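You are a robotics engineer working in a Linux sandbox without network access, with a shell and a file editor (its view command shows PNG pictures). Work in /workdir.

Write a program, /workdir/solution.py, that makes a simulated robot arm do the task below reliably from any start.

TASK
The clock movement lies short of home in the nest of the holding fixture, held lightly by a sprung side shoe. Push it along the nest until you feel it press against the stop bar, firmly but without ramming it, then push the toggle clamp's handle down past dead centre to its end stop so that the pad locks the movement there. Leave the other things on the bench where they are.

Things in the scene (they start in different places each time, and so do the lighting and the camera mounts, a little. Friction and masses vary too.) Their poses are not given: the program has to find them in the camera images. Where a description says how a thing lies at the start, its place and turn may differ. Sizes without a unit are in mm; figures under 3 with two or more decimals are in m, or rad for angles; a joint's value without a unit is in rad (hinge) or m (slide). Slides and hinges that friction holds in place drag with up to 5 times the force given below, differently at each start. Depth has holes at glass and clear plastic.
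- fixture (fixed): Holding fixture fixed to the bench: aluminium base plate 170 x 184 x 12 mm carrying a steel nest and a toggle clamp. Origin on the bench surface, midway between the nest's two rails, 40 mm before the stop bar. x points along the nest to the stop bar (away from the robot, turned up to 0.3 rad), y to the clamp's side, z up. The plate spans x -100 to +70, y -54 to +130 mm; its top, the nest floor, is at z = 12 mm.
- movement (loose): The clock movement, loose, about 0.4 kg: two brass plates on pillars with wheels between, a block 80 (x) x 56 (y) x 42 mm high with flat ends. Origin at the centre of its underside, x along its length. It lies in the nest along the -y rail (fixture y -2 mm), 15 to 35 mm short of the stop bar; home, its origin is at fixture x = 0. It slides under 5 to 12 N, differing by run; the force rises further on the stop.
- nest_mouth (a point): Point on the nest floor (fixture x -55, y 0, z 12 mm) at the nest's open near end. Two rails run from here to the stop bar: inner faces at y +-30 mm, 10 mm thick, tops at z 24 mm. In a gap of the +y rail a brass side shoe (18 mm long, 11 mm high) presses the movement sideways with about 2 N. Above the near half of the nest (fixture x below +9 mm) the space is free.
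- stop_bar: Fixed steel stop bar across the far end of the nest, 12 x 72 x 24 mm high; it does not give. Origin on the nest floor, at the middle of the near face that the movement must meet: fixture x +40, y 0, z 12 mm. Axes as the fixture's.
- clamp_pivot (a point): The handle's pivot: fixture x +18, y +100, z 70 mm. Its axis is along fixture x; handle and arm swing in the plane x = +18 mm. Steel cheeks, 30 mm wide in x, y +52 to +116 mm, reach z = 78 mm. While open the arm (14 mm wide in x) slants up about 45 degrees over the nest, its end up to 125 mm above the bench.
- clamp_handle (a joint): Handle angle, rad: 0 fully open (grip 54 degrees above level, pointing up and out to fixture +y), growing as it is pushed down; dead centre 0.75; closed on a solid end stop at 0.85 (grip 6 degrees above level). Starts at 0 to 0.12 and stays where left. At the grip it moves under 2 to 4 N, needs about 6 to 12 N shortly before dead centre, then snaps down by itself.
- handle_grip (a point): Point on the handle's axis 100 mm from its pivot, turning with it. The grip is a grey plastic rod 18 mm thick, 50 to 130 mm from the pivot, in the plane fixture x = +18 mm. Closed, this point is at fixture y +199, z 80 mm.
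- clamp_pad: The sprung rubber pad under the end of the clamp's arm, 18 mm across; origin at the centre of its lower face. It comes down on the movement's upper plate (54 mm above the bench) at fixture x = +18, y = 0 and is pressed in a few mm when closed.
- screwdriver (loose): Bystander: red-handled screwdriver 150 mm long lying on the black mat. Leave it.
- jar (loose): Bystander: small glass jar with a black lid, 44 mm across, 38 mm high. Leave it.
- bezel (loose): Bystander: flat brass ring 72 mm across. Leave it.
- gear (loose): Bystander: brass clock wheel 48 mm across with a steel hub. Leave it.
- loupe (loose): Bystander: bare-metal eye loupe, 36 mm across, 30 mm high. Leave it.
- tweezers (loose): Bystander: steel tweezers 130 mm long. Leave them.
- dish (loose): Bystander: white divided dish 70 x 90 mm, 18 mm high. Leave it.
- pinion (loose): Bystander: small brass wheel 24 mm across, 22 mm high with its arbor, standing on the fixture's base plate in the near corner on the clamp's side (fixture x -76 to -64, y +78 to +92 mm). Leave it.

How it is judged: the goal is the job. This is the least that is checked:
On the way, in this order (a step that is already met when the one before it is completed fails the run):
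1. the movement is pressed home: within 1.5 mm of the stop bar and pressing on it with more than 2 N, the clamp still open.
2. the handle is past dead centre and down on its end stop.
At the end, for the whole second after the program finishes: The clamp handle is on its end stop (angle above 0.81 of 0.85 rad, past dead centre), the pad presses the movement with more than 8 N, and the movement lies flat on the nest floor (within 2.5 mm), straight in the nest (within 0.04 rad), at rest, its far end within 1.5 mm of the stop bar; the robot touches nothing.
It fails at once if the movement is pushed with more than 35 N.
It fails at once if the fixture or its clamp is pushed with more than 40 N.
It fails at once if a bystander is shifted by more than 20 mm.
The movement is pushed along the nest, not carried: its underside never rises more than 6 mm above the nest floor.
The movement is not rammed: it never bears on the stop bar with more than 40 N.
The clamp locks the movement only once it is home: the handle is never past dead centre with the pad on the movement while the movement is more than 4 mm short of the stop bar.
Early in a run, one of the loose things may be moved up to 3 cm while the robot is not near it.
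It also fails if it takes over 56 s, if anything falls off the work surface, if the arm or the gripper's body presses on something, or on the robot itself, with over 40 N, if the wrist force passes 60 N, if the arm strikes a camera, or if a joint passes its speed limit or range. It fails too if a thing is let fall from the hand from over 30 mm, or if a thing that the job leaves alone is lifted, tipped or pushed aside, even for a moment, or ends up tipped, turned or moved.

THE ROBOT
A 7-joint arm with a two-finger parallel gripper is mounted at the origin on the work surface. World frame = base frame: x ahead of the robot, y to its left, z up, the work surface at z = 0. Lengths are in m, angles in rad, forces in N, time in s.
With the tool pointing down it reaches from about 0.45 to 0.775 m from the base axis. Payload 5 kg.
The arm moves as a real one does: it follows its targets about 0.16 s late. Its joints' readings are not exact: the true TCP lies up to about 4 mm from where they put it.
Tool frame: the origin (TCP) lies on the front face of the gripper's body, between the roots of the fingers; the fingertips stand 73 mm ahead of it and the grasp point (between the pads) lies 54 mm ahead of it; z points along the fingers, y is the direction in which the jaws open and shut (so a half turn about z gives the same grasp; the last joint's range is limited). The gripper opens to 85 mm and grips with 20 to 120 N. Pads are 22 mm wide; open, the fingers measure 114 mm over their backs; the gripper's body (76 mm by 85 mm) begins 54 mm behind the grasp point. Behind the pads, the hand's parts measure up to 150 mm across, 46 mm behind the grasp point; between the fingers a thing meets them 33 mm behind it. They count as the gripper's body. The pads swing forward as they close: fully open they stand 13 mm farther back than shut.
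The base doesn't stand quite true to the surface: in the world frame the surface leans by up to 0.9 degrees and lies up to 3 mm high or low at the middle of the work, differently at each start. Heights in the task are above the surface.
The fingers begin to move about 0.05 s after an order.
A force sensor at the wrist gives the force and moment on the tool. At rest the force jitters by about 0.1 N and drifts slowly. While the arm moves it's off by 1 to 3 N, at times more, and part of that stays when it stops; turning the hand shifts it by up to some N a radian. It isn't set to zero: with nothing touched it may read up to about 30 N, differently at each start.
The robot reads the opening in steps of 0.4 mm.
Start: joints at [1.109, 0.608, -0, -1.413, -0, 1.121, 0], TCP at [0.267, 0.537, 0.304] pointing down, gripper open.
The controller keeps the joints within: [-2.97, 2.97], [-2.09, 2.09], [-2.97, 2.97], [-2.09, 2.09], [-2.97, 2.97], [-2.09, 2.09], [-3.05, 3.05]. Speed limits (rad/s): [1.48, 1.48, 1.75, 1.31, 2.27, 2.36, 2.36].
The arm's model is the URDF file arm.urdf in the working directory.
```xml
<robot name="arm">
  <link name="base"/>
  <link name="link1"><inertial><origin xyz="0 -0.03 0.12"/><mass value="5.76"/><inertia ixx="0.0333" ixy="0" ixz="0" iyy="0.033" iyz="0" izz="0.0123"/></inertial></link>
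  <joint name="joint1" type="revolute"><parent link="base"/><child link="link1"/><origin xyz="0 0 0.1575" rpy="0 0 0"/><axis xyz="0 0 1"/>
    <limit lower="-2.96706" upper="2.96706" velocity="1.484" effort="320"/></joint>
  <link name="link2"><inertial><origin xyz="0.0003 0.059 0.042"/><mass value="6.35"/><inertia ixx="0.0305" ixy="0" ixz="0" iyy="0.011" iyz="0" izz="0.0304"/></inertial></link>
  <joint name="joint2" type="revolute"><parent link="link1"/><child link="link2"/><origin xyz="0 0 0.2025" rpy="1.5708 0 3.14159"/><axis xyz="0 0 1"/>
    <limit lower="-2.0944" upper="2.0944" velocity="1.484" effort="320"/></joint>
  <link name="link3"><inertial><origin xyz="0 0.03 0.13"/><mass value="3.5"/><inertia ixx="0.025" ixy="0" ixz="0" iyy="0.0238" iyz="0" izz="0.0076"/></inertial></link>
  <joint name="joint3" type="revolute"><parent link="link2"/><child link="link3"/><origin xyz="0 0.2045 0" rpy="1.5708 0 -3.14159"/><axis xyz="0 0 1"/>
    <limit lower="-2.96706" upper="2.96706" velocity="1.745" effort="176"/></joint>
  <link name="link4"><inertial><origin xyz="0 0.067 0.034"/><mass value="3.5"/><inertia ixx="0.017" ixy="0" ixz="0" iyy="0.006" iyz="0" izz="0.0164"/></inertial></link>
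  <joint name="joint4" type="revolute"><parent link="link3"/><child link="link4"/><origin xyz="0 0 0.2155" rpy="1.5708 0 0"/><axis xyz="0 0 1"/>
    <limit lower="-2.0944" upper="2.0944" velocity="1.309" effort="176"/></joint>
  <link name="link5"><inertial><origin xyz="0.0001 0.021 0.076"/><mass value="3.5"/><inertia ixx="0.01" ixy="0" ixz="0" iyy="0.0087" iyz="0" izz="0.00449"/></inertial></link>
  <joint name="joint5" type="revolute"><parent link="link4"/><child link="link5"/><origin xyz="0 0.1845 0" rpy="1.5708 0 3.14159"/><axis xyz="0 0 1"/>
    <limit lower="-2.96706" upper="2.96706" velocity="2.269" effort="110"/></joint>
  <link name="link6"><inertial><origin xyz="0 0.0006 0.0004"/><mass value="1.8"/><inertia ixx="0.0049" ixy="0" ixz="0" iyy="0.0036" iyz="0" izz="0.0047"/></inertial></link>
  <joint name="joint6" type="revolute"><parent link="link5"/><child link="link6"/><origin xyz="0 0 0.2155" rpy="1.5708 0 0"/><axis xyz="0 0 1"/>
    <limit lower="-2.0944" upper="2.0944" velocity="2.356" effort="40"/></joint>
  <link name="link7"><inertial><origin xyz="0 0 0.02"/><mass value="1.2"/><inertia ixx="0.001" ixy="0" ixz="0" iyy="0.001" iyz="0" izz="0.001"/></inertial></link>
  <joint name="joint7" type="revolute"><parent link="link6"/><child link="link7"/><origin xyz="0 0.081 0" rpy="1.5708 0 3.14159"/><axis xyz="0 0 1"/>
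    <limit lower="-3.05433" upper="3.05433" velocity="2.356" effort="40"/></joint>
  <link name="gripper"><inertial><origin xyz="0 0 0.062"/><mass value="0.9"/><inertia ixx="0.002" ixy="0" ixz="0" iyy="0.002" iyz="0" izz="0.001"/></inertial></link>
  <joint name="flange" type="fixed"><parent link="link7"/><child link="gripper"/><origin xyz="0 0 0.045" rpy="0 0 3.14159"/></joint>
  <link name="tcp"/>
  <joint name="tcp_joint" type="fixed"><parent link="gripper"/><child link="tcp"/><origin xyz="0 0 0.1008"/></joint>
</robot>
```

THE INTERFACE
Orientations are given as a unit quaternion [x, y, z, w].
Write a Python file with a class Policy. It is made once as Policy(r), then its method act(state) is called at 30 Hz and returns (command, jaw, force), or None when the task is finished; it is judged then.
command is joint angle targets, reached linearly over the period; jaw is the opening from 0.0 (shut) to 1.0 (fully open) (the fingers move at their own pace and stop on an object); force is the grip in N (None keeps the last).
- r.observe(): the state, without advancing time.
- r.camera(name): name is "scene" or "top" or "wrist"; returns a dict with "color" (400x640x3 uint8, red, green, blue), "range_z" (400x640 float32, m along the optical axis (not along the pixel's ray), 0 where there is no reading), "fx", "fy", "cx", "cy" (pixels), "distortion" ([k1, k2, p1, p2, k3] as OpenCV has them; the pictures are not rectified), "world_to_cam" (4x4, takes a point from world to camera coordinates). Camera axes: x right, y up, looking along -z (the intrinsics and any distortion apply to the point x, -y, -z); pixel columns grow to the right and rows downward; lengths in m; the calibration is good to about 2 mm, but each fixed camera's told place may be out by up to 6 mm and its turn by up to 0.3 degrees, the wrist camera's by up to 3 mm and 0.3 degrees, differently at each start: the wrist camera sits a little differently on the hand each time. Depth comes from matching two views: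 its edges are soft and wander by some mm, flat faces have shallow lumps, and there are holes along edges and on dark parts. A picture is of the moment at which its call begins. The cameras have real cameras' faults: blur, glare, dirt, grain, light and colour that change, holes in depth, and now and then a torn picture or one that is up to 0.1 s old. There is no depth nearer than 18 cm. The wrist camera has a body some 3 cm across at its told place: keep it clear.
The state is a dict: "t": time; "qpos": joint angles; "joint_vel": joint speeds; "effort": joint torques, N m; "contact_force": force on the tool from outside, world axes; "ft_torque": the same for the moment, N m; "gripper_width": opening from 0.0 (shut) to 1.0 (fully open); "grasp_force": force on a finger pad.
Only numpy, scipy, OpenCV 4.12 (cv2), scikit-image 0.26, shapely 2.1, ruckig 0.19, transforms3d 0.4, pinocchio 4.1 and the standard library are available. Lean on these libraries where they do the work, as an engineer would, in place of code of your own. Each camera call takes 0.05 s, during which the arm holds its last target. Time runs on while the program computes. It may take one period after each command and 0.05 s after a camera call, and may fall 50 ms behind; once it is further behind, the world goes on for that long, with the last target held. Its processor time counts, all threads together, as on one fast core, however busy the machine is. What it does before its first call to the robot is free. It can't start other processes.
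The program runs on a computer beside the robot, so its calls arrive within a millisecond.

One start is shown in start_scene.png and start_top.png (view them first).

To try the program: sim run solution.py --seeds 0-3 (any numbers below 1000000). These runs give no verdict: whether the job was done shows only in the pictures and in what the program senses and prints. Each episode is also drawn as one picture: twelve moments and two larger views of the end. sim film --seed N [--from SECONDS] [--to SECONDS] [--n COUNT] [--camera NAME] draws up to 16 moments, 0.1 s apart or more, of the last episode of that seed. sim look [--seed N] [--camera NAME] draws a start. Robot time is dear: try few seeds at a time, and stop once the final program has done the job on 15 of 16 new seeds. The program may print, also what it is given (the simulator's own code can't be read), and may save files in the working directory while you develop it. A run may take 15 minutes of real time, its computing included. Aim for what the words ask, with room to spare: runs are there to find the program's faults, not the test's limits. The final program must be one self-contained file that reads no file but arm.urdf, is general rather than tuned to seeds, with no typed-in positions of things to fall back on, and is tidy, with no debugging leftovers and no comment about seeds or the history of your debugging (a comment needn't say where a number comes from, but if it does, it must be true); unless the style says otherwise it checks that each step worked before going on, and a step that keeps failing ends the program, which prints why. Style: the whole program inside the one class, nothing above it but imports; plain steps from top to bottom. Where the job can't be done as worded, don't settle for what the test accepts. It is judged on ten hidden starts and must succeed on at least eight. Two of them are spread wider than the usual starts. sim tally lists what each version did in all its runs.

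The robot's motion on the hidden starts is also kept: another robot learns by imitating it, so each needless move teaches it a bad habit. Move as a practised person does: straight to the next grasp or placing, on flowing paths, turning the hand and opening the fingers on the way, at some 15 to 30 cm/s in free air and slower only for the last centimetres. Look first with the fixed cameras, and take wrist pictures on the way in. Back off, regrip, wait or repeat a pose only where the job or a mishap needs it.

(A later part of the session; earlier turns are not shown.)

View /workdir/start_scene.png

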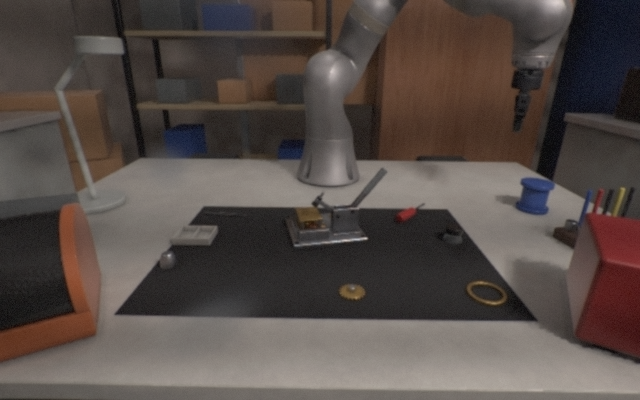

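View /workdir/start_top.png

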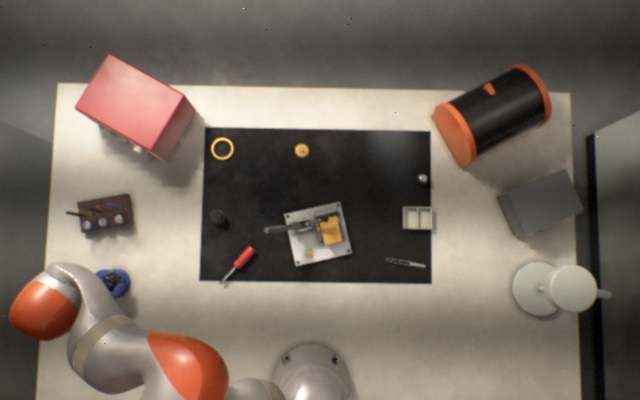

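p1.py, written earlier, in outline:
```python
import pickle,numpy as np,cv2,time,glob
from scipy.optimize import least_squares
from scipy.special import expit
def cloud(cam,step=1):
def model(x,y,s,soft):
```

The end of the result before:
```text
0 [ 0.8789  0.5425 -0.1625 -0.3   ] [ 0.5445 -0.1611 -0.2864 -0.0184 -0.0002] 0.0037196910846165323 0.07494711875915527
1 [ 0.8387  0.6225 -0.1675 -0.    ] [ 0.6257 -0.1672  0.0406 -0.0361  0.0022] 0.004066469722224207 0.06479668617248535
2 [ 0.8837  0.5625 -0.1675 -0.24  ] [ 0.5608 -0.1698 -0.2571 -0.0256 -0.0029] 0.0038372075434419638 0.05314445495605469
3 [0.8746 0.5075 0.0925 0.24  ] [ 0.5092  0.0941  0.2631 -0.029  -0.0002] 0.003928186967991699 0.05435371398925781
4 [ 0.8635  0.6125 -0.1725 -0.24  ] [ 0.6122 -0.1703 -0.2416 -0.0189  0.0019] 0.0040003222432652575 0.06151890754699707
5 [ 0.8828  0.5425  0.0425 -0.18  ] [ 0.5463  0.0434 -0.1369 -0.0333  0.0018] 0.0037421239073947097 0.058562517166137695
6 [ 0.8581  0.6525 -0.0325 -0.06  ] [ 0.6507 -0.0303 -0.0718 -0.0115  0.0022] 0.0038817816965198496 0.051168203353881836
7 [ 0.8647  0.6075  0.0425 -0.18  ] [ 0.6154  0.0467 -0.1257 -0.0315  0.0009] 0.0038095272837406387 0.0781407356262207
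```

```bash
cd /workdir; mkdir -p w; cat > probe.py <<'E'
import numpy as np, pickle, os, cv2
import pinocchio as pin
from scipy.interpolate import BPoly
from scipy.spatial.transform import Rotation as Rot
F={0:(0.5445,-0.1611,-0.2864,-0.0184),3:(0.5092,0.0941,0.2631,-0.029),6:(0.6507,-0.0303,-0.0718,-0.0115),1:(0.6257,-0.1672,0.0406,-0.0361)}
class Policy:
    def __init__(s,r):
        s.r=r;s.m=pin.buildModelFromUrdf('arm.urdf');s.D=s.m.createData();s.f=s.m.getFrameId('tcp');s.g=s.run();s.log=[];s.pics=[]
    def act(s,st):
        s.st=st;c=next(s.g,None);s.log.append((st,c));return c
    def fk(s,q):
        pin.framesForwardKinematics(s.m,s.D,q);return s.D.oMf[s.f]*pin.SE3(np.eye(3),np.array([0,0,.073]))
    def ik(s,p,yaw,lean):
        R=Rot.from_euler('ZYX',[yaw,-lean,np.pi]).as_matrix();T=pin.SE3(R,p-R[:,2]*.073);q=s.q.copy();J6=[0,1,3,4,5,6]
        for _ in range(3):
            J=pin.computeFrameJacobian(s.m,s.D,q,s.f)[:,J6];pin.framesForwardKinematics(s.m,s.D,q)
            q[J6]+=np.linalg.solve(J.T@J+1e-5*np.eye(6),J.T@pin.log(s.D.oMf[s.f].actInv(T)).vector)
        s.q=q;return q,0.,60.
    def run(s):
        top=s.r.camera('top');s.q=s.st['qpos'].copy()
        k=min(F,key=lambda k:abs(pickle.load(open(f'/workdir/d/s{k}.pkl','rb'))['top']['world_to_cam']-top['world_to_cam']).sum())
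        x,y,a,m=F[k];R=Rot.from_euler('z',a).as_matrix();W=lambda *p:R@p+[x,y,0]
        T=s.fk(s.q);y0=np.arctan2(T.rotation[1,0],T.rotation[0,0])
        C=np.array([T.translation,W(-.06,.2,.24),W(-.07,0,.23),W(-.08,0,.2),W(-.085,0,.075)])
        B=BPoly(C[:,None],[0,1]);u=np.linspace(0,1,200);P=B(u);L=np.r_[0,np.cumsum(np.linalg.norm(np.diff(P,axis=0),axis=1))]
        d=v=0;t=s.r.observe()['t'];shots=[.26,.2,.15,.1,.05]
        while d<L[-1]:
            dt=1/30;v=min(v+.6*dt,.28,np.sqrt(2*.4*(L[-1]-d))+.003);d+=v*dt
            p=B(np.interp(d,L,u));w=min(1,d/(L[-1]-.15));w=w*w*(3-2*w)
            lean=min(.15*w,(np.hypot(p[0],p[1])-.42)/.3)
            yield s.ik(p,y0+(a-y0)*w,lean)
            if shots and L[-1]-d<shots[0]:
                shots.pop(0);s.pics.append((s.st,s.r.camera('wrist')))
        for _ in range(15): yield s.q,0.,60.
        s.pics.append((s.st,s.r.camera('wrist')))
        pickle.dump((s.log,s.pics),open(f'/workdir/w/{k}.pkl','wb'))
E
sim run probe.py --seeds 0,3,6,1; cat > v2.py <<'E'
from p1 import *
import pinocchio as pin
m=pin.buildModelFromUrdf('arm.urdf');D=m.createData();f=m.getFrameId('tcp')
rows=[]
for k in (0,3):
    log,pics=pickle.load(open(f'w/{k}.pkl','rb'))
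    a=[];b=[]
    for st,cam in pics[1:]:
        pin.framesForwardKinematics(m,D,st['qpos']);T=D.oMf[f].homogeneous
        print(st['t'],T[:3,3],(np.linalg.inv(T)@np.linalg.inv(cam['world_to_cam']))[:3,3])
        z=cam['range_z'];h=np.zeros(z.shape);h[z>0]=cloud(cam)[:,2]
        h=cv2.applyColorMap(np.clip((h+.01)/.1*255,0,255).astype('u1'),cv2.COLORMAP_TURBO);h[z==0]=0
        a.append(cam['color'][...,::-1]);b.append(h)
    rows+=[np.hstack(a[::2]),np.hstack(b[::2])]
cv2.imwrite('a.png',np.vstack(rows))
E
python3 v2.py; python3 -c "import matplotlib"
```

View /workdir/a.png

```text
seed 0: ran (5.55 s)
  peaks (forces smoothed over 0.04 s; joint_speed as a share of its limit): {'wrist_N': 2.56, 'joint_speed': 0.4}
seed 3: ran (5.75 s)
  peaks (forces smoothed over 0.04 s; joint_speed as a share of its limit): {'wrist_N': 2.58, 'joint_speed': 0.39}
seed 6: ran (5.35 s)
  peaks (forces smoothed over 0.04 s; joint_speed as a share of its limit): {'wrist_N': 2.61, 'joint_speed': 0.34}
seed 1: ran (4.78 s)
  peaks (forces smoothed over 0.04 s; joint_speed as a share of its limit): {'wrist_N': 2.54, 'joint_speed': 0.42}
seed 0 drawn, picture: /workdir/pics/film_12_0.png
seed 1 drawn, picture: /workdir/pics/film_12_1.png
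seed 3 drawn, picture: /workdir/pics/film_12_3.png
seed 6 drawn, picture: /workdir/pics/film_12_6.png
4 run
2.5333 [0.4631 0.0012 0.2955] [ 0.0853 -0.0097 -0.0703]
2.7833 [ 0.4673 -0.0531  0.2857] [ 0.0853 -0.0097 -0.0703]
3.0 [ 0.4659 -0.0969  0.2679] [ 0.0853 -0.0097 -0.0703]
3.25 [ 0.4592 -0.1275  0.2269] [ 0.0853 -0.0097 -0.0703]
4.2 [ 0.4525 -0.134   0.1472] [ 0.0853 -0.0097 -0.0703]
1.7333 [0.3942 0.2055 0.2981] [ 0.0853 -0.0097 -0.0703]
1.9833 [0.4108 0.1536 0.2881] [ 0.0853 -0.0097 -0.0703]
2.2 [0.4216 0.1113 0.2698] [ 0.0853 -0.0097 -0.0703]
2.45 [0.4263 0.0803 0.2288] [ 0.0853 -0.0097 -0.0703]
3.4333 [0.424  0.0712 0.1479] [ 0.0853 -0.0097 -0.0703]
Traceback (most recent call last):
  File "<string>", line 1, in <module>
    import matplotlib
ModuleNotFoundError: No module named 'matplotlib'
```

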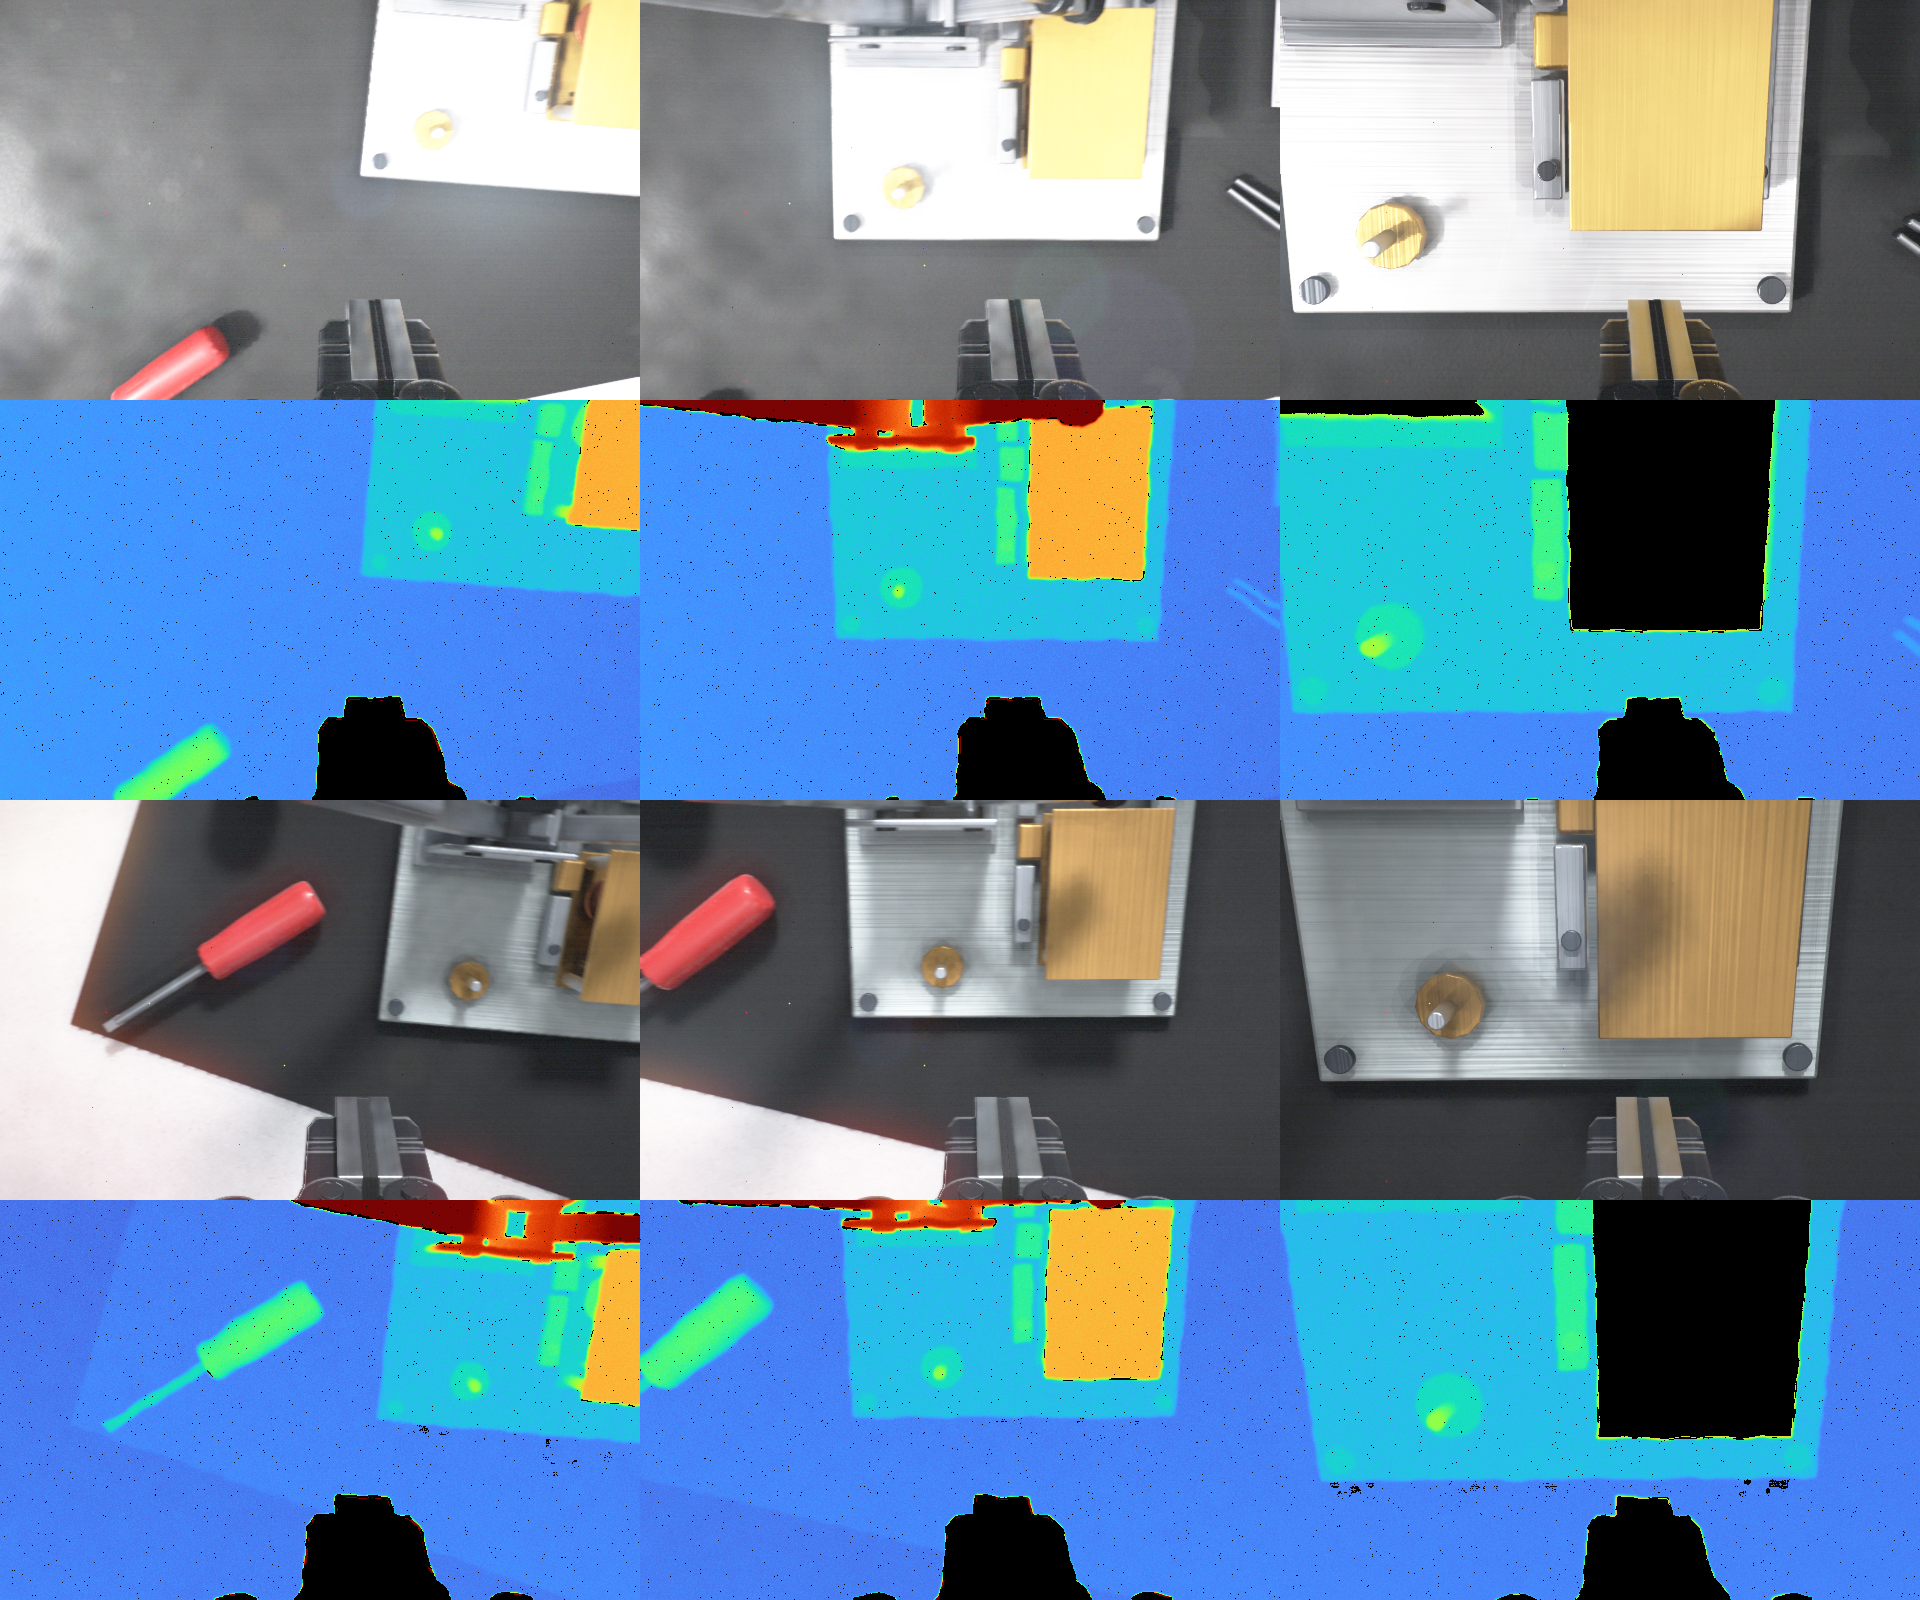

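```bash
cd /workdir; cat > p2.py <<'E'
from p1 import *
from scipy.spatial.transform import Rotation as Rot
import pinocchio as pin
from probe import F
def fit(cam,T):
    P=cloud(cam,2);L=(P-T[:3,3])@T[:3,:3]
    x,y,z=L.T;L=L[(x>-.135)&(x<0)&(y>-.09)&(y<.165)];x,y,z=L.T
    S=L[(x>-.085)&(y>-.035)&(y<.11)&(z<.035)][::4];A=np.c_[S[:,:2],np.ones(len(S))];pl=np.array([0,0,np.percentile(S[:,2],35)])
    for tol in(.004,.002,.0012):
        k=abs(A@pl-S[:,2])<tol;pl=np.linalg.lstsq(A[k],S[k,2],rcond=None)[0]
    h=z-L[:,:2]@pl[:2]-pl[2]+.012
    E=L[(h>.004)&(h<.009)]
    def f(p):
        x,y=loc(E,p);return np.maximum(-.1-x,abs(y-.038)-.092)
    p=np.zeros(3)
    for sc in(.005,.001): r=least_squares(f,p,loss='cauchy',f_scale=sc,x_scale=[1,1,10],max_nfev=10);p=r.x
    x,y=loc(L,p);k=(abs(h-.054)<.003)&(abs(y+.002)<.02);k2=(abs(h-.054)<.003)&(abs(y)<.04)
    near=np.percentile(x[k],1) if k.sum()>10 else np.nan
    yy=np.percentile(y[k2],[1,99]) if k.sum()>10 else [0,0]
    return np.r_[p[:2]*1e3,p[2],pl[:2],pl[2]*1e3-12,near*1e3,np.array(yy)*1e3,len(E),np.mean(abs(r.fun)<.002),np.median(abs(r.fun))*1e3]
m=pin.buildModelFromUrdf('arm.urdf');D=m.createData();f=m.getFrameId('tcp')
def fk(q):
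    pin.framesForwardKinematics(m,D,q);return (D.oMf[f].homogeneous@[0,0,.073,1])[:3]
np.set_printoptions(precision=3)
for k in F:
    log,pics=pickle.load(open(f'w/{k}.pkl','rb'));T=np.eye(4);T[:2,3]=F[k][:2];T[:3,:3]=Rot.from_euler('z',F[k][2]).as_matrix();print(k,F[k][3]-.04)
    for st,cam in pics:
        t=time.time()
        try: print(fit(cam,T),round(time.time()-t,3))
        except Exception as e: print(e)
pr=None
for st,c in log:
    if c is None: break
    p=fk(st['qpos'])
    if pr: print(round(st['t'],3),p*1e3,fk(c[0])*1e3,round(np.linalg.norm(p-pr[1])/(st['t']-pr[0]),3),st['contact_force']-log[0][0]['contact_force'])
    pr=st['t'],p
E
python3 p2.py
```

```text
0 -0.0584
[ -4.408  -3.54   -0.008  -0.002   0.011   4.148     nan   0.      0.    219.      0.868   0.433] 0.016
[ -4.705  -3.509  -0.005   0.003   0.009   4.67  -56.717  -7.613  25.195 291.      0.77    0.636] 0.01
[ -5.226  -3.25   -0.005   0.005   0.009   4.885 -55.946 -29.282  24.625 411.      0.684   0.97 ] 0.009
[ -5.164  -3.715  -0.01   -0.      0.011   4.501 -56.197 -29.05   24.584 383.      0.781   0.993] 0.009
[ -5.471  -2.979  -0.002  -0.001   0.01    4.572 -55.564 -29.567  24.212 445.      0.818   0.754] 0.01
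[ -5.705  -4.563  -0.008  -0.      0.011   4.749     nan   0.      0.    479.      0.754   0.746] 0.009
3 -0.069
[ -0.006 -11.727   0.004  -0.011   0.002   3.104     nan   0.      0.    257.      0.802   0.509] 0.01
[  0.182 -11.903   0.002  -0.006   0.001   3.447 -65.547  -2.24   25.611 327.      0.685   0.803] 0.009
[  0.486 -11.853   0.006  -0.008  -0.001   3.331 -65.052 -28.435  25.168 389.      0.668   0.998] 0.01
[ -0.037 -11.935   0.002  -0.011   0.001   2.955 -64.996 -28.798  24.908 361.      0.784   1.015] 0.008
[  0.443 -11.255   0.008  -0.01    0.001   2.917 -65.332 -29.313  24.631 404.      0.735   1.147] 0.009
[  0.04  -11.817   0.007  -0.01    0.002   2.962     nan   0.      0.    534.      0.719   1.31 ] 0.01
6 -0.051500000000000004
[  1.555   2.356  -0.006  -0.009   0.003   6.183     nan   0.      0.    211.      0.848   0.472] 0.007
[  1.218   2.273  -0.004  -0.006   0.002   6.372 -52.601 -10.359  25.492 303.      0.785   0.616] 0.007
[  0.959   1.702  -0.004  -0.006   0.001   6.462 -52.077 -27.93   25.605 378.      0.794   0.73 ] 0.007
[  0.591   1.705  -0.013  -0.008   0.002   6.31  -52.473 -28.368  24.909 365.      0.767   1.001] 0.007
[  1.012   2.53   -0.003  -0.008   0.001   6.245 -52.678 -29.096  24.432 429.      0.783   0.799] 0.007
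[  1.094   1.502  -0.002  -0.009   0.002   6.284     nan   0.      0.    390.      0.879   0.695] 0.007
1 -0.0761
[ -2.669   6.713   0.007   0.018   0.004   2.244     nan   0.      0.    248.      0.863   0.404] 0.007
[ -2.838   7.065   0.006   0.017  -0.001   2.64  -70.927 -17.226  25.217 273.      0.813   0.712] 0.007
[ -2.279   6.418   0.003   0.015   0.001   2.588 -71.373 -28.267  24.954 351.      0.852   0.798] 0.007
[ -2.827   6.991   0.009   0.018   0.001   2.657 -71.071 -28.899  24.579 392.      0.809   0.79 ] 0.007
[ -3.198   6.834   0.003   0.015   0.004   2.274 -70.542 -29.265  24.239 415.      0.793   0.924] 0.008
[ -2.698   5.616   0.007   0.016   0.004   2.444 -80.477 -28.437  26.251 358.      0.913   0.707] 0.008
0.083 [267.33  537.139 230.919] [268.325 535.397 230.95 ] 0.0 [ 0.003 -0.067  0.061]
0.117 [267.361 537.122 230.921] [269.321 533.657 230.981] 0.001 [-0.203  0.194 -0.225]
0.15 [267.425 537.014 230.922] [270.643 531.34  231.022] 0.004 [-0.378  0.434  0.151]
0.183 [267.587 536.669 230.923] [272.291 528.451 231.073] 0.011 [-0.493  0.436  0.216]
0.217 [267.95  535.986 230.925] [274.27  524.973 231.134] 0.023 [-0.849  1.111  0.039]
0.25 [268.537 534.833 230.889] [276.576 520.911 231.204] 0.039 [-1.248  1.169 -0.542]
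0.283 [269.444 533.294 230.937] [279.199 516.281 231.284] 0.054 [-0.912  1.17  -0.425]
0.317 [270.645 531.231 230.985] [282.154 511.047 231.373] 0.071 [-1.337  1.565 -0.99 ]
0.35 [272.151 528.625 231.035] [285.42  505.243 231.47 ] 0.09 [-0.949  0.916 -1.111]
0.383 [273.972 525.465 231.092] [289.005 498.846 231.575] 0.11 [-0.356  1.549 -1.312]
0.417 [276.118 521.744 231.162] [292.907 491.856 231.688] 0.129 [-0.972  1.968 -1.063]
0.45 [278.588 517.454 231.242] [297.115 484.283 231.808] 0.149 [-1.057  0.682 -0.591]
0.483 [281.383 512.588 231.331] [301.628 476.12  231.934] 0.169 [-0.384 -0.48   0.067]
0.517 [284.497 507.148 231.43 ] [306.121 467.949 232.057] 0.188 [-1.243 -0.209 -0.109]
0.55 [287.944 501.123 231.541] [310.602 459.756 232.177] 0.208 [-0.556  1.557  0.749]
0.583 [291.697 494.531 231.658] [315.064 451.553 232.294] 0.228 [-1.178  2.484  0.249]
0.617 [295.711 487.451 231.785] [319.506 443.343 232.407] 0.244 [-0.893  0.664  1.053]
0.65 [299.907 480.009 231.915] [323.927 435.123 232.517] 0.257 [0.325 0.769 0.281]
0.683 [304.213 472.309 232.044] [328.329 426.894 232.623] 0.265 [-0.111  1.168 -0.159]
0.717 [308.591 464.429 232.174] [332.71  418.655 232.726] 0.27 [-0.634  1.686 -0.318]
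0.75 [312.998 456.43  232.299] [337.071 410.407 232.825] 0.274 [-0.067  0.188  0.313]
0.783 [317.411 448.354 232.42 ] [341.411 402.148 232.919] 0.276 [-0.724  0.027 -2.115]
0.817 [321.822 440.224 232.535] [345.731 393.878 233.01 ] 0.277 [ 0.397  1.49  -1.77 ]
0.85 [326.221 432.052 232.645] [350.03  385.597 233.096] 0.279 [ 0.227  3.016 -1.252]
0.883 [330.604 423.855 232.751] [354.309 377.303 233.178] 0.279 [ 0.621  1.481 -0.272]
0.917 [334.973 415.629 232.849] [358.567 368.996 233.255] 0.279 [-0.122  1.423 -0.916]
0.95 [339.324 407.386 232.944] [362.803 360.678 233.328] 0.28 [ 0.286  0.187 -0.725]
0.983 [343.653 399.13  233.036] [367.017 352.35  233.395] 0.28 [ 0.586  0.524 -0.778]
1.017 [347.963 390.859 233.121] [371.208 344.011 233.458] 0.279 [ 0.205  1.276 -0.552]
1.05 [352.253 382.573 233.203] [375.377 335.661 233.514] 0.28 [-0.141  0.672 -2.234]
1.083 [356.52  374.276 233.277] [379.521 327.299 233.566] 0.28 [ 0.669 -1.204 -2.356]
1.117 [360.768 365.965 233.349] [383.642 318.927 233.611] 0.279 [ 1.531  0.429 -1.639]
1.15 [364.991 357.646 233.415] [387.739 310.543 233.65 ] 0.28 [-0.355  0.241 -0.702]
1.183 [369.193 349.314 233.475] [391.814 302.143 233.683] 0.28 [ 0.539 -1.019 -0.972]
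1.217 [373.373 340.971 233.533] [395.864 293.731 233.709] 0.279 [-0.445 -0.486 -1.019]
1.25 [377.529 332.616 233.584] [399.889 285.307 233.727] 0.28 [-0.382 -0.78   0.583]
1.283 [381.658 324.252 233.627] [403.888 276.871 233.739] 0.28 [ 0.592 -0.387 -0.635]
1.317 [385.769 315.874 233.666] [407.86  268.424 233.743] 0.279 [-0.037 -0.285  0.282]
1.35 [389.852 307.486 233.698] [411.806 259.966 233.739] 0.28 [-0.284 -1.222  1.654]
1.383 [393.912 299.083 233.723] [415.724 251.497 233.726] 0.28 [-0.636 -0.615  0.994]
1.417 [397.947 290.669 233.74 ] [419.613 243.018 233.704] 0.279 [ 1.098 -0.641  0.036]
1.45 [401.958 282.246 233.754] [423.475 234.524 233.673] 0.28 [ 1.972 -0.925  0.198]
1.483 [405.94  273.811 233.759] [427.312 226.009 233.632] 0.28 [ 1.192 -0.526 -1.36 ]
1.517 [409.895 265.365 233.753] [431.119 217.484 233.581] 0.279 [-0.818 -1.374 -1.228]
1.55 [413.826 256.905 233.743] [434.894 208.951 233.519] 0.28 [ 0.674 -2.253 -0.732]
1.583 [417.725 248.435 233.719] [438.636 200.411 233.445] 0.28 [-1.064 -1.297  0.93 ]
1.617 [421.602 239.949 233.69 ] [442.353 191.841 233.359] 0.279 [-0.248 -0.397  1.19 ]
1.65 [425.448 231.452 233.65 ] [446.037 183.264 233.26 ] 0.28 [-1.153 -0.373  0.611]
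1.683 [429.267 222.947 233.603] [449.685 174.681 233.148] 0.28 [ 2.    -0.213  0.903]
1.717 [433.053 214.426 233.544] [453.304 166.075 233.02 ] 0.279 [ 1.799 -0.946  1.657]
1.75 [436.811 205.89  233.471] [456.888 157.455 232.877] 0.28 [ 1.089 -1.496  0.961]
1.783 [440.539 197.344 233.39 ] [460.433 148.834 232.718] 0.28 [ 0.561 -0.516 -0.572]
1.817 [444.236 188.784 233.295] [463.95  140.18  232.541] 0.279 [ 0.594 -0.783 -0.466]
1.85 [447.902 180.211 233.189] [467.424 131.525 232.346] 0.28 [ 0.019 -2.523  0.138]
1.883 [451.588 171.641 233.105] [470.865 122.847 232.131] 0.28 [ 0.013 -1.928 -2.34 ]
1.917 [455.154 163.028 232.945] [474.264 114.163 231.894] 0.279 [ 0.984 -1.836 -1.798]
1.95 [458.701 154.405 232.781] [477.627 105.455 231.634] 0.28 [ 1.111 -3.015 -0.14 ]
1.983 [462.227 145.773 232.609] [480.944  96.745 231.349] 0.28 [ 1.234 -0.886  0.183]
2.017 [465.72 137.13 232.42] [484.225  88.004 231.038] 0.279 [-0.419  0.867  0.827]
2.05 [469.175 128.469 232.214] [487.459  79.258 230.698] 0.28 [-1.537 -0.343 -0.27 ]
2.083 [472.594 119.798 231.986] [490.647  70.499 230.327] 0.28 [-1.12  -0.172  0.72 ]
2.117 [475.973 111.109 231.737] [493.793  61.715 229.922] 0.279 [-1.122 -0.984  0.88 ]
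2.15 [479.313 102.406 231.463] [496.889  52.92  229.481] 0.28 [-0.799 -0.451  0.776]
2.183 [482.613  93.689 231.165] [499.935  44.112 228.999] 0.28 [ 0.022 -0.726 -0.889]
2.217 [485.868  84.954 230.838] [502.928  35.29  228.474] 0.279 [ 0.364 -0.81   0.56 ]
2.25 [489.083  76.205 230.484] [505.868  26.452 227.901] 0.28 [ 1.206 -0.428  0.661]
2.283 [492.247  67.439 230.093] [508.753  17.598 227.275] 0.28 [ 1.679 -0.477  0.075]
2.317 [495.37   58.66  229.671] [511.579   8.728 226.591] 0.279 [ 1.638 -1.389 -0.694]
2.35 [498.439  49.865 229.207] [514.344  -0.158 225.841] 0.28 [ 0.928  0.585 -0.197]
2.383 [501.46   41.056 228.7  ] [517.043  -9.055 225.019] 0.28 [-0.743  0.183  1.64 ]
2.417 [504.41   32.226 228.084] [519.674 -17.96  224.117] 0.279 [-0.403 -1.549  2.482]
2.45 [507.331  23.388 227.512] [522.234 -26.882 223.124] 0.28 [-0.561 -1.531  0.782]
2.533 [514.084   1.939 225.857] [524.717 -35.812 222.027] 0.271 [ 0.859 -4.72   0.509]
2.567 [516.025  -4.732 225.334] [527.118 -44.749 220.812] 0.209 [-0.702 -2.03  -0.323]
2.6 [517.807 -10.819 224.719] [529.431 -53.685 219.463] 0.191 [ 0.075  0.339 -1.22 ]
2.633 [519.728 -17.325 223.977] [531.651 -62.624 217.958] 0.205 [ 1.442  0.765 -1.599]
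2.667 [521.839 -24.494 223.199] [533.768 -71.556 216.271] 0.225 [ 1.043  0.85  -2.502]
2.7 [524.046 -32.226 222.264] [535.774 -80.473 214.37 ] 0.243 [ 1.008  0.32  -1.497]
2.783 [529.363 -52.339 219.377] [537.657 -89.359 212.216] 0.252 [ 1.194 -5.247 -0.69 ]
2.817 [530.868 -58.782 218.337] [539.402 -98.189 209.759] 0.201 [ 0.466 -1.461 -0.344]
2.85 [532.302 -64.707 217.286] [ 540.992 -106.939  206.936] 0.186 [ 0.959 -0.083  0.314]
2.883 [533.852 -71.104 216.02 ] [ 542.407 -115.567  203.665] 0.201 [-0.299  0.011 -0.177]
2.917 [535.496 -78.179 214.459] [ 543.62  -123.995  199.853] 0.222 [-0.419  0.387 -0.511]
2.95 [537.169 -85.808 212.566] [ 544.604 -132.124  195.381] 0.241 [-0.47  -0.79  -0.232]
3.033 [ 540.875 -105.467  206.501] [ 545.325 -139.8    190.131] 0.251 [ 0.4   -4.692 -1.742]
3.067 [ 541.796 -111.693  204.274] [ 545.759 -146.821  184.007] 0.2 [-0.675 -2.903  0.773]
3.1 [ 542.696 -117.327  201.949] [ 545.899 -152.96   176.989] 0.185 [-1.841 -0.449  0.504]
3.133 [ 543.606 -123.246  199.031] [ 545.773 -158.039  169.169] 0.2 [-0.345  0.207  1.276]
3.167 [ 544.433 -129.538  195.3  ] [ 545.439 -162.008  160.736] 0.22 [0.125 0.005 0.981]
3.25 [ 545.57  -144.762  182.806] [ 544.991 -164.833  152.332] 0.237 [ 0.975 -4.406 -2.777]
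3.283 [ 545.583 -149.22   178.238] [ 544.502 -166.79   144.159] 0.192 [ 1.328 -2.354 -0.123]
3.317 [ 545.701 -152.962  173.632] [ 544.014 -168.123  136.328] 0.178 [ 1.238 -2.652  1.922]
3.35 [ 545.749 -156.367  168.229] [ 543.552 -169.019  128.903] 0.192 [ 0.174 -2.231  0.754]
3.383 [ 545.624 -159.43   161.983] [ 543.126 -169.613  121.911] 0.209 [-0.549 -2.616  0.696]
3.417 [ 545.312 -162.05   155.127] [ 542.742 -170.002  115.372] 0.22 [-0.269 -1.426  0.708]
3.5 [ 544.242 -166.555  137.794] [ 542.4   -170.253  109.291] 0.215 [-0.469 -2.404 -2.906]
3.533 [ 543.768 -167.565  132.438] [ 542.097 -170.411  103.678] 0.164 [-0.602 -0.601 -1.157]
3.567 [ 543.522 -168.356  127.647] [ 541.832 -170.508   98.533] 0.146 [-1.125 -0.691  0.92 ]
3.6 [ 543.323 -168.979  122.728] [ 541.602 -170.567   93.864] 0.149 [-0.373 -1.085  0.833]
3.633 [ 543.076 -169.451  117.589] [ 541.403 -170.602   89.671] 0.155 [ 0.689 -1.572 -0.319]
3.667 [ 542.785 -169.799  112.36 ] [ 541.234 -170.622   85.965] 0.157 [ 0.33  -1.337  0.226]
3.7 [ 542.485 -170.051  107.208] [ 541.092 -170.634   82.743] 0.155 [ 0.716 -0.902 -0.514]
3.733 [ 542.206 -170.235  102.272] [ 540.976 -170.641   80.02 ] 0.149 [ 0.3   -1.087  0.231]
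3.767 [ 541.979 -170.374   97.655] [ 540.884 -170.645   77.81 ] 0.138 [ 0.632 -0.669  0.249]
3.8 [ 541.696 -170.447   93.358] [ 540.816 -170.648   76.133] 0.129 [ 0.607  0.03  -1.241]
3.833 [ 541.46  -170.498   89.485] [ 540.771 -170.65    75.028] 0.117 [ 0.494 -0.291 -1.092]
3.867 [ 541.266 -170.535   86.065] [ 540.77 -170.65   75.  ] 0.103 [-0.176 -0.438 -1.407]
3.9 [ 541.136 -170.569   83.183] [ 540.77 -170.65   75.  ] 0.087 [ 0.438 -0.899 -0.715]
3.933 [ 540.981 -170.576   80.71 ] [ 540.77 -170.65   75.  ] 0.074 [ 0.467 -0.47  -0.78 ]
3.967 [ 540.857 -170.58    78.834] [ 540.77 -170.65   75.  ] 0.056 [ 0.066 -0.832 -0.744]
4.0 [ 540.78  -170.588   77.516] [ 540.77 -170.65   75.  ] 0.04 [ 0.395 -1.27  -0.686]
4.033 [ 540.745 -170.597   76.634] [ 540.77 -170.65   75.  ] 0.027 [ 0.376 -1.138 -0.727]
4.067 [ 540.738 -170.61    76.059] [ 540.77 -170.65   75.  ] 0.017 [ 0.22  -1.152 -0.384]
4.1 [ 540.74  -170.62    75.682] [ 540.77 -170.65   75.  ] 0.011 [-0.069 -0.93  -0.104]
4.133 [ 540.744 -170.626   75.439] [ 540.77 -170.65   75.  ] 0.007 [ 0.156 -1.019 -0.279]
4.167 [ 540.752 -170.634   75.285] [ 540.77 -170.65   75.  ] 0.005 [ 0.105 -0.91  -0.13 ]
4.2 [ 540.757 -170.64    75.185] [ 540.77 -170.65   75.  ] 0.003 [ 0.348 -0.966 -0.11 ]
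4.233 [ 540.76  -170.644   75.119] [ 540.77 -170.65   75.  ] 0.002 [ 0.115 -0.896  0.005]
4.267 [ 540.762 -170.648   75.078] [ 540.77 -170.65   75.  ] 0.001 [ 0.29  -0.793 -0.096]
4.3 [ 540.765 -170.652   75.051] [ 540.77 -170.65   75.  ] 0.001 [ 0.114 -0.86   0.063]
4.333 [ 540.767 -170.652   75.033] [ 540.77 -170.65   75.  ] 0.001 [-0.17  -0.973 -0.088]
4.367 [ 540.769 -170.652   75.023] [ 540.77 -170.65   75.  ] 0.0 [-0.013 -0.962  0.031]
```

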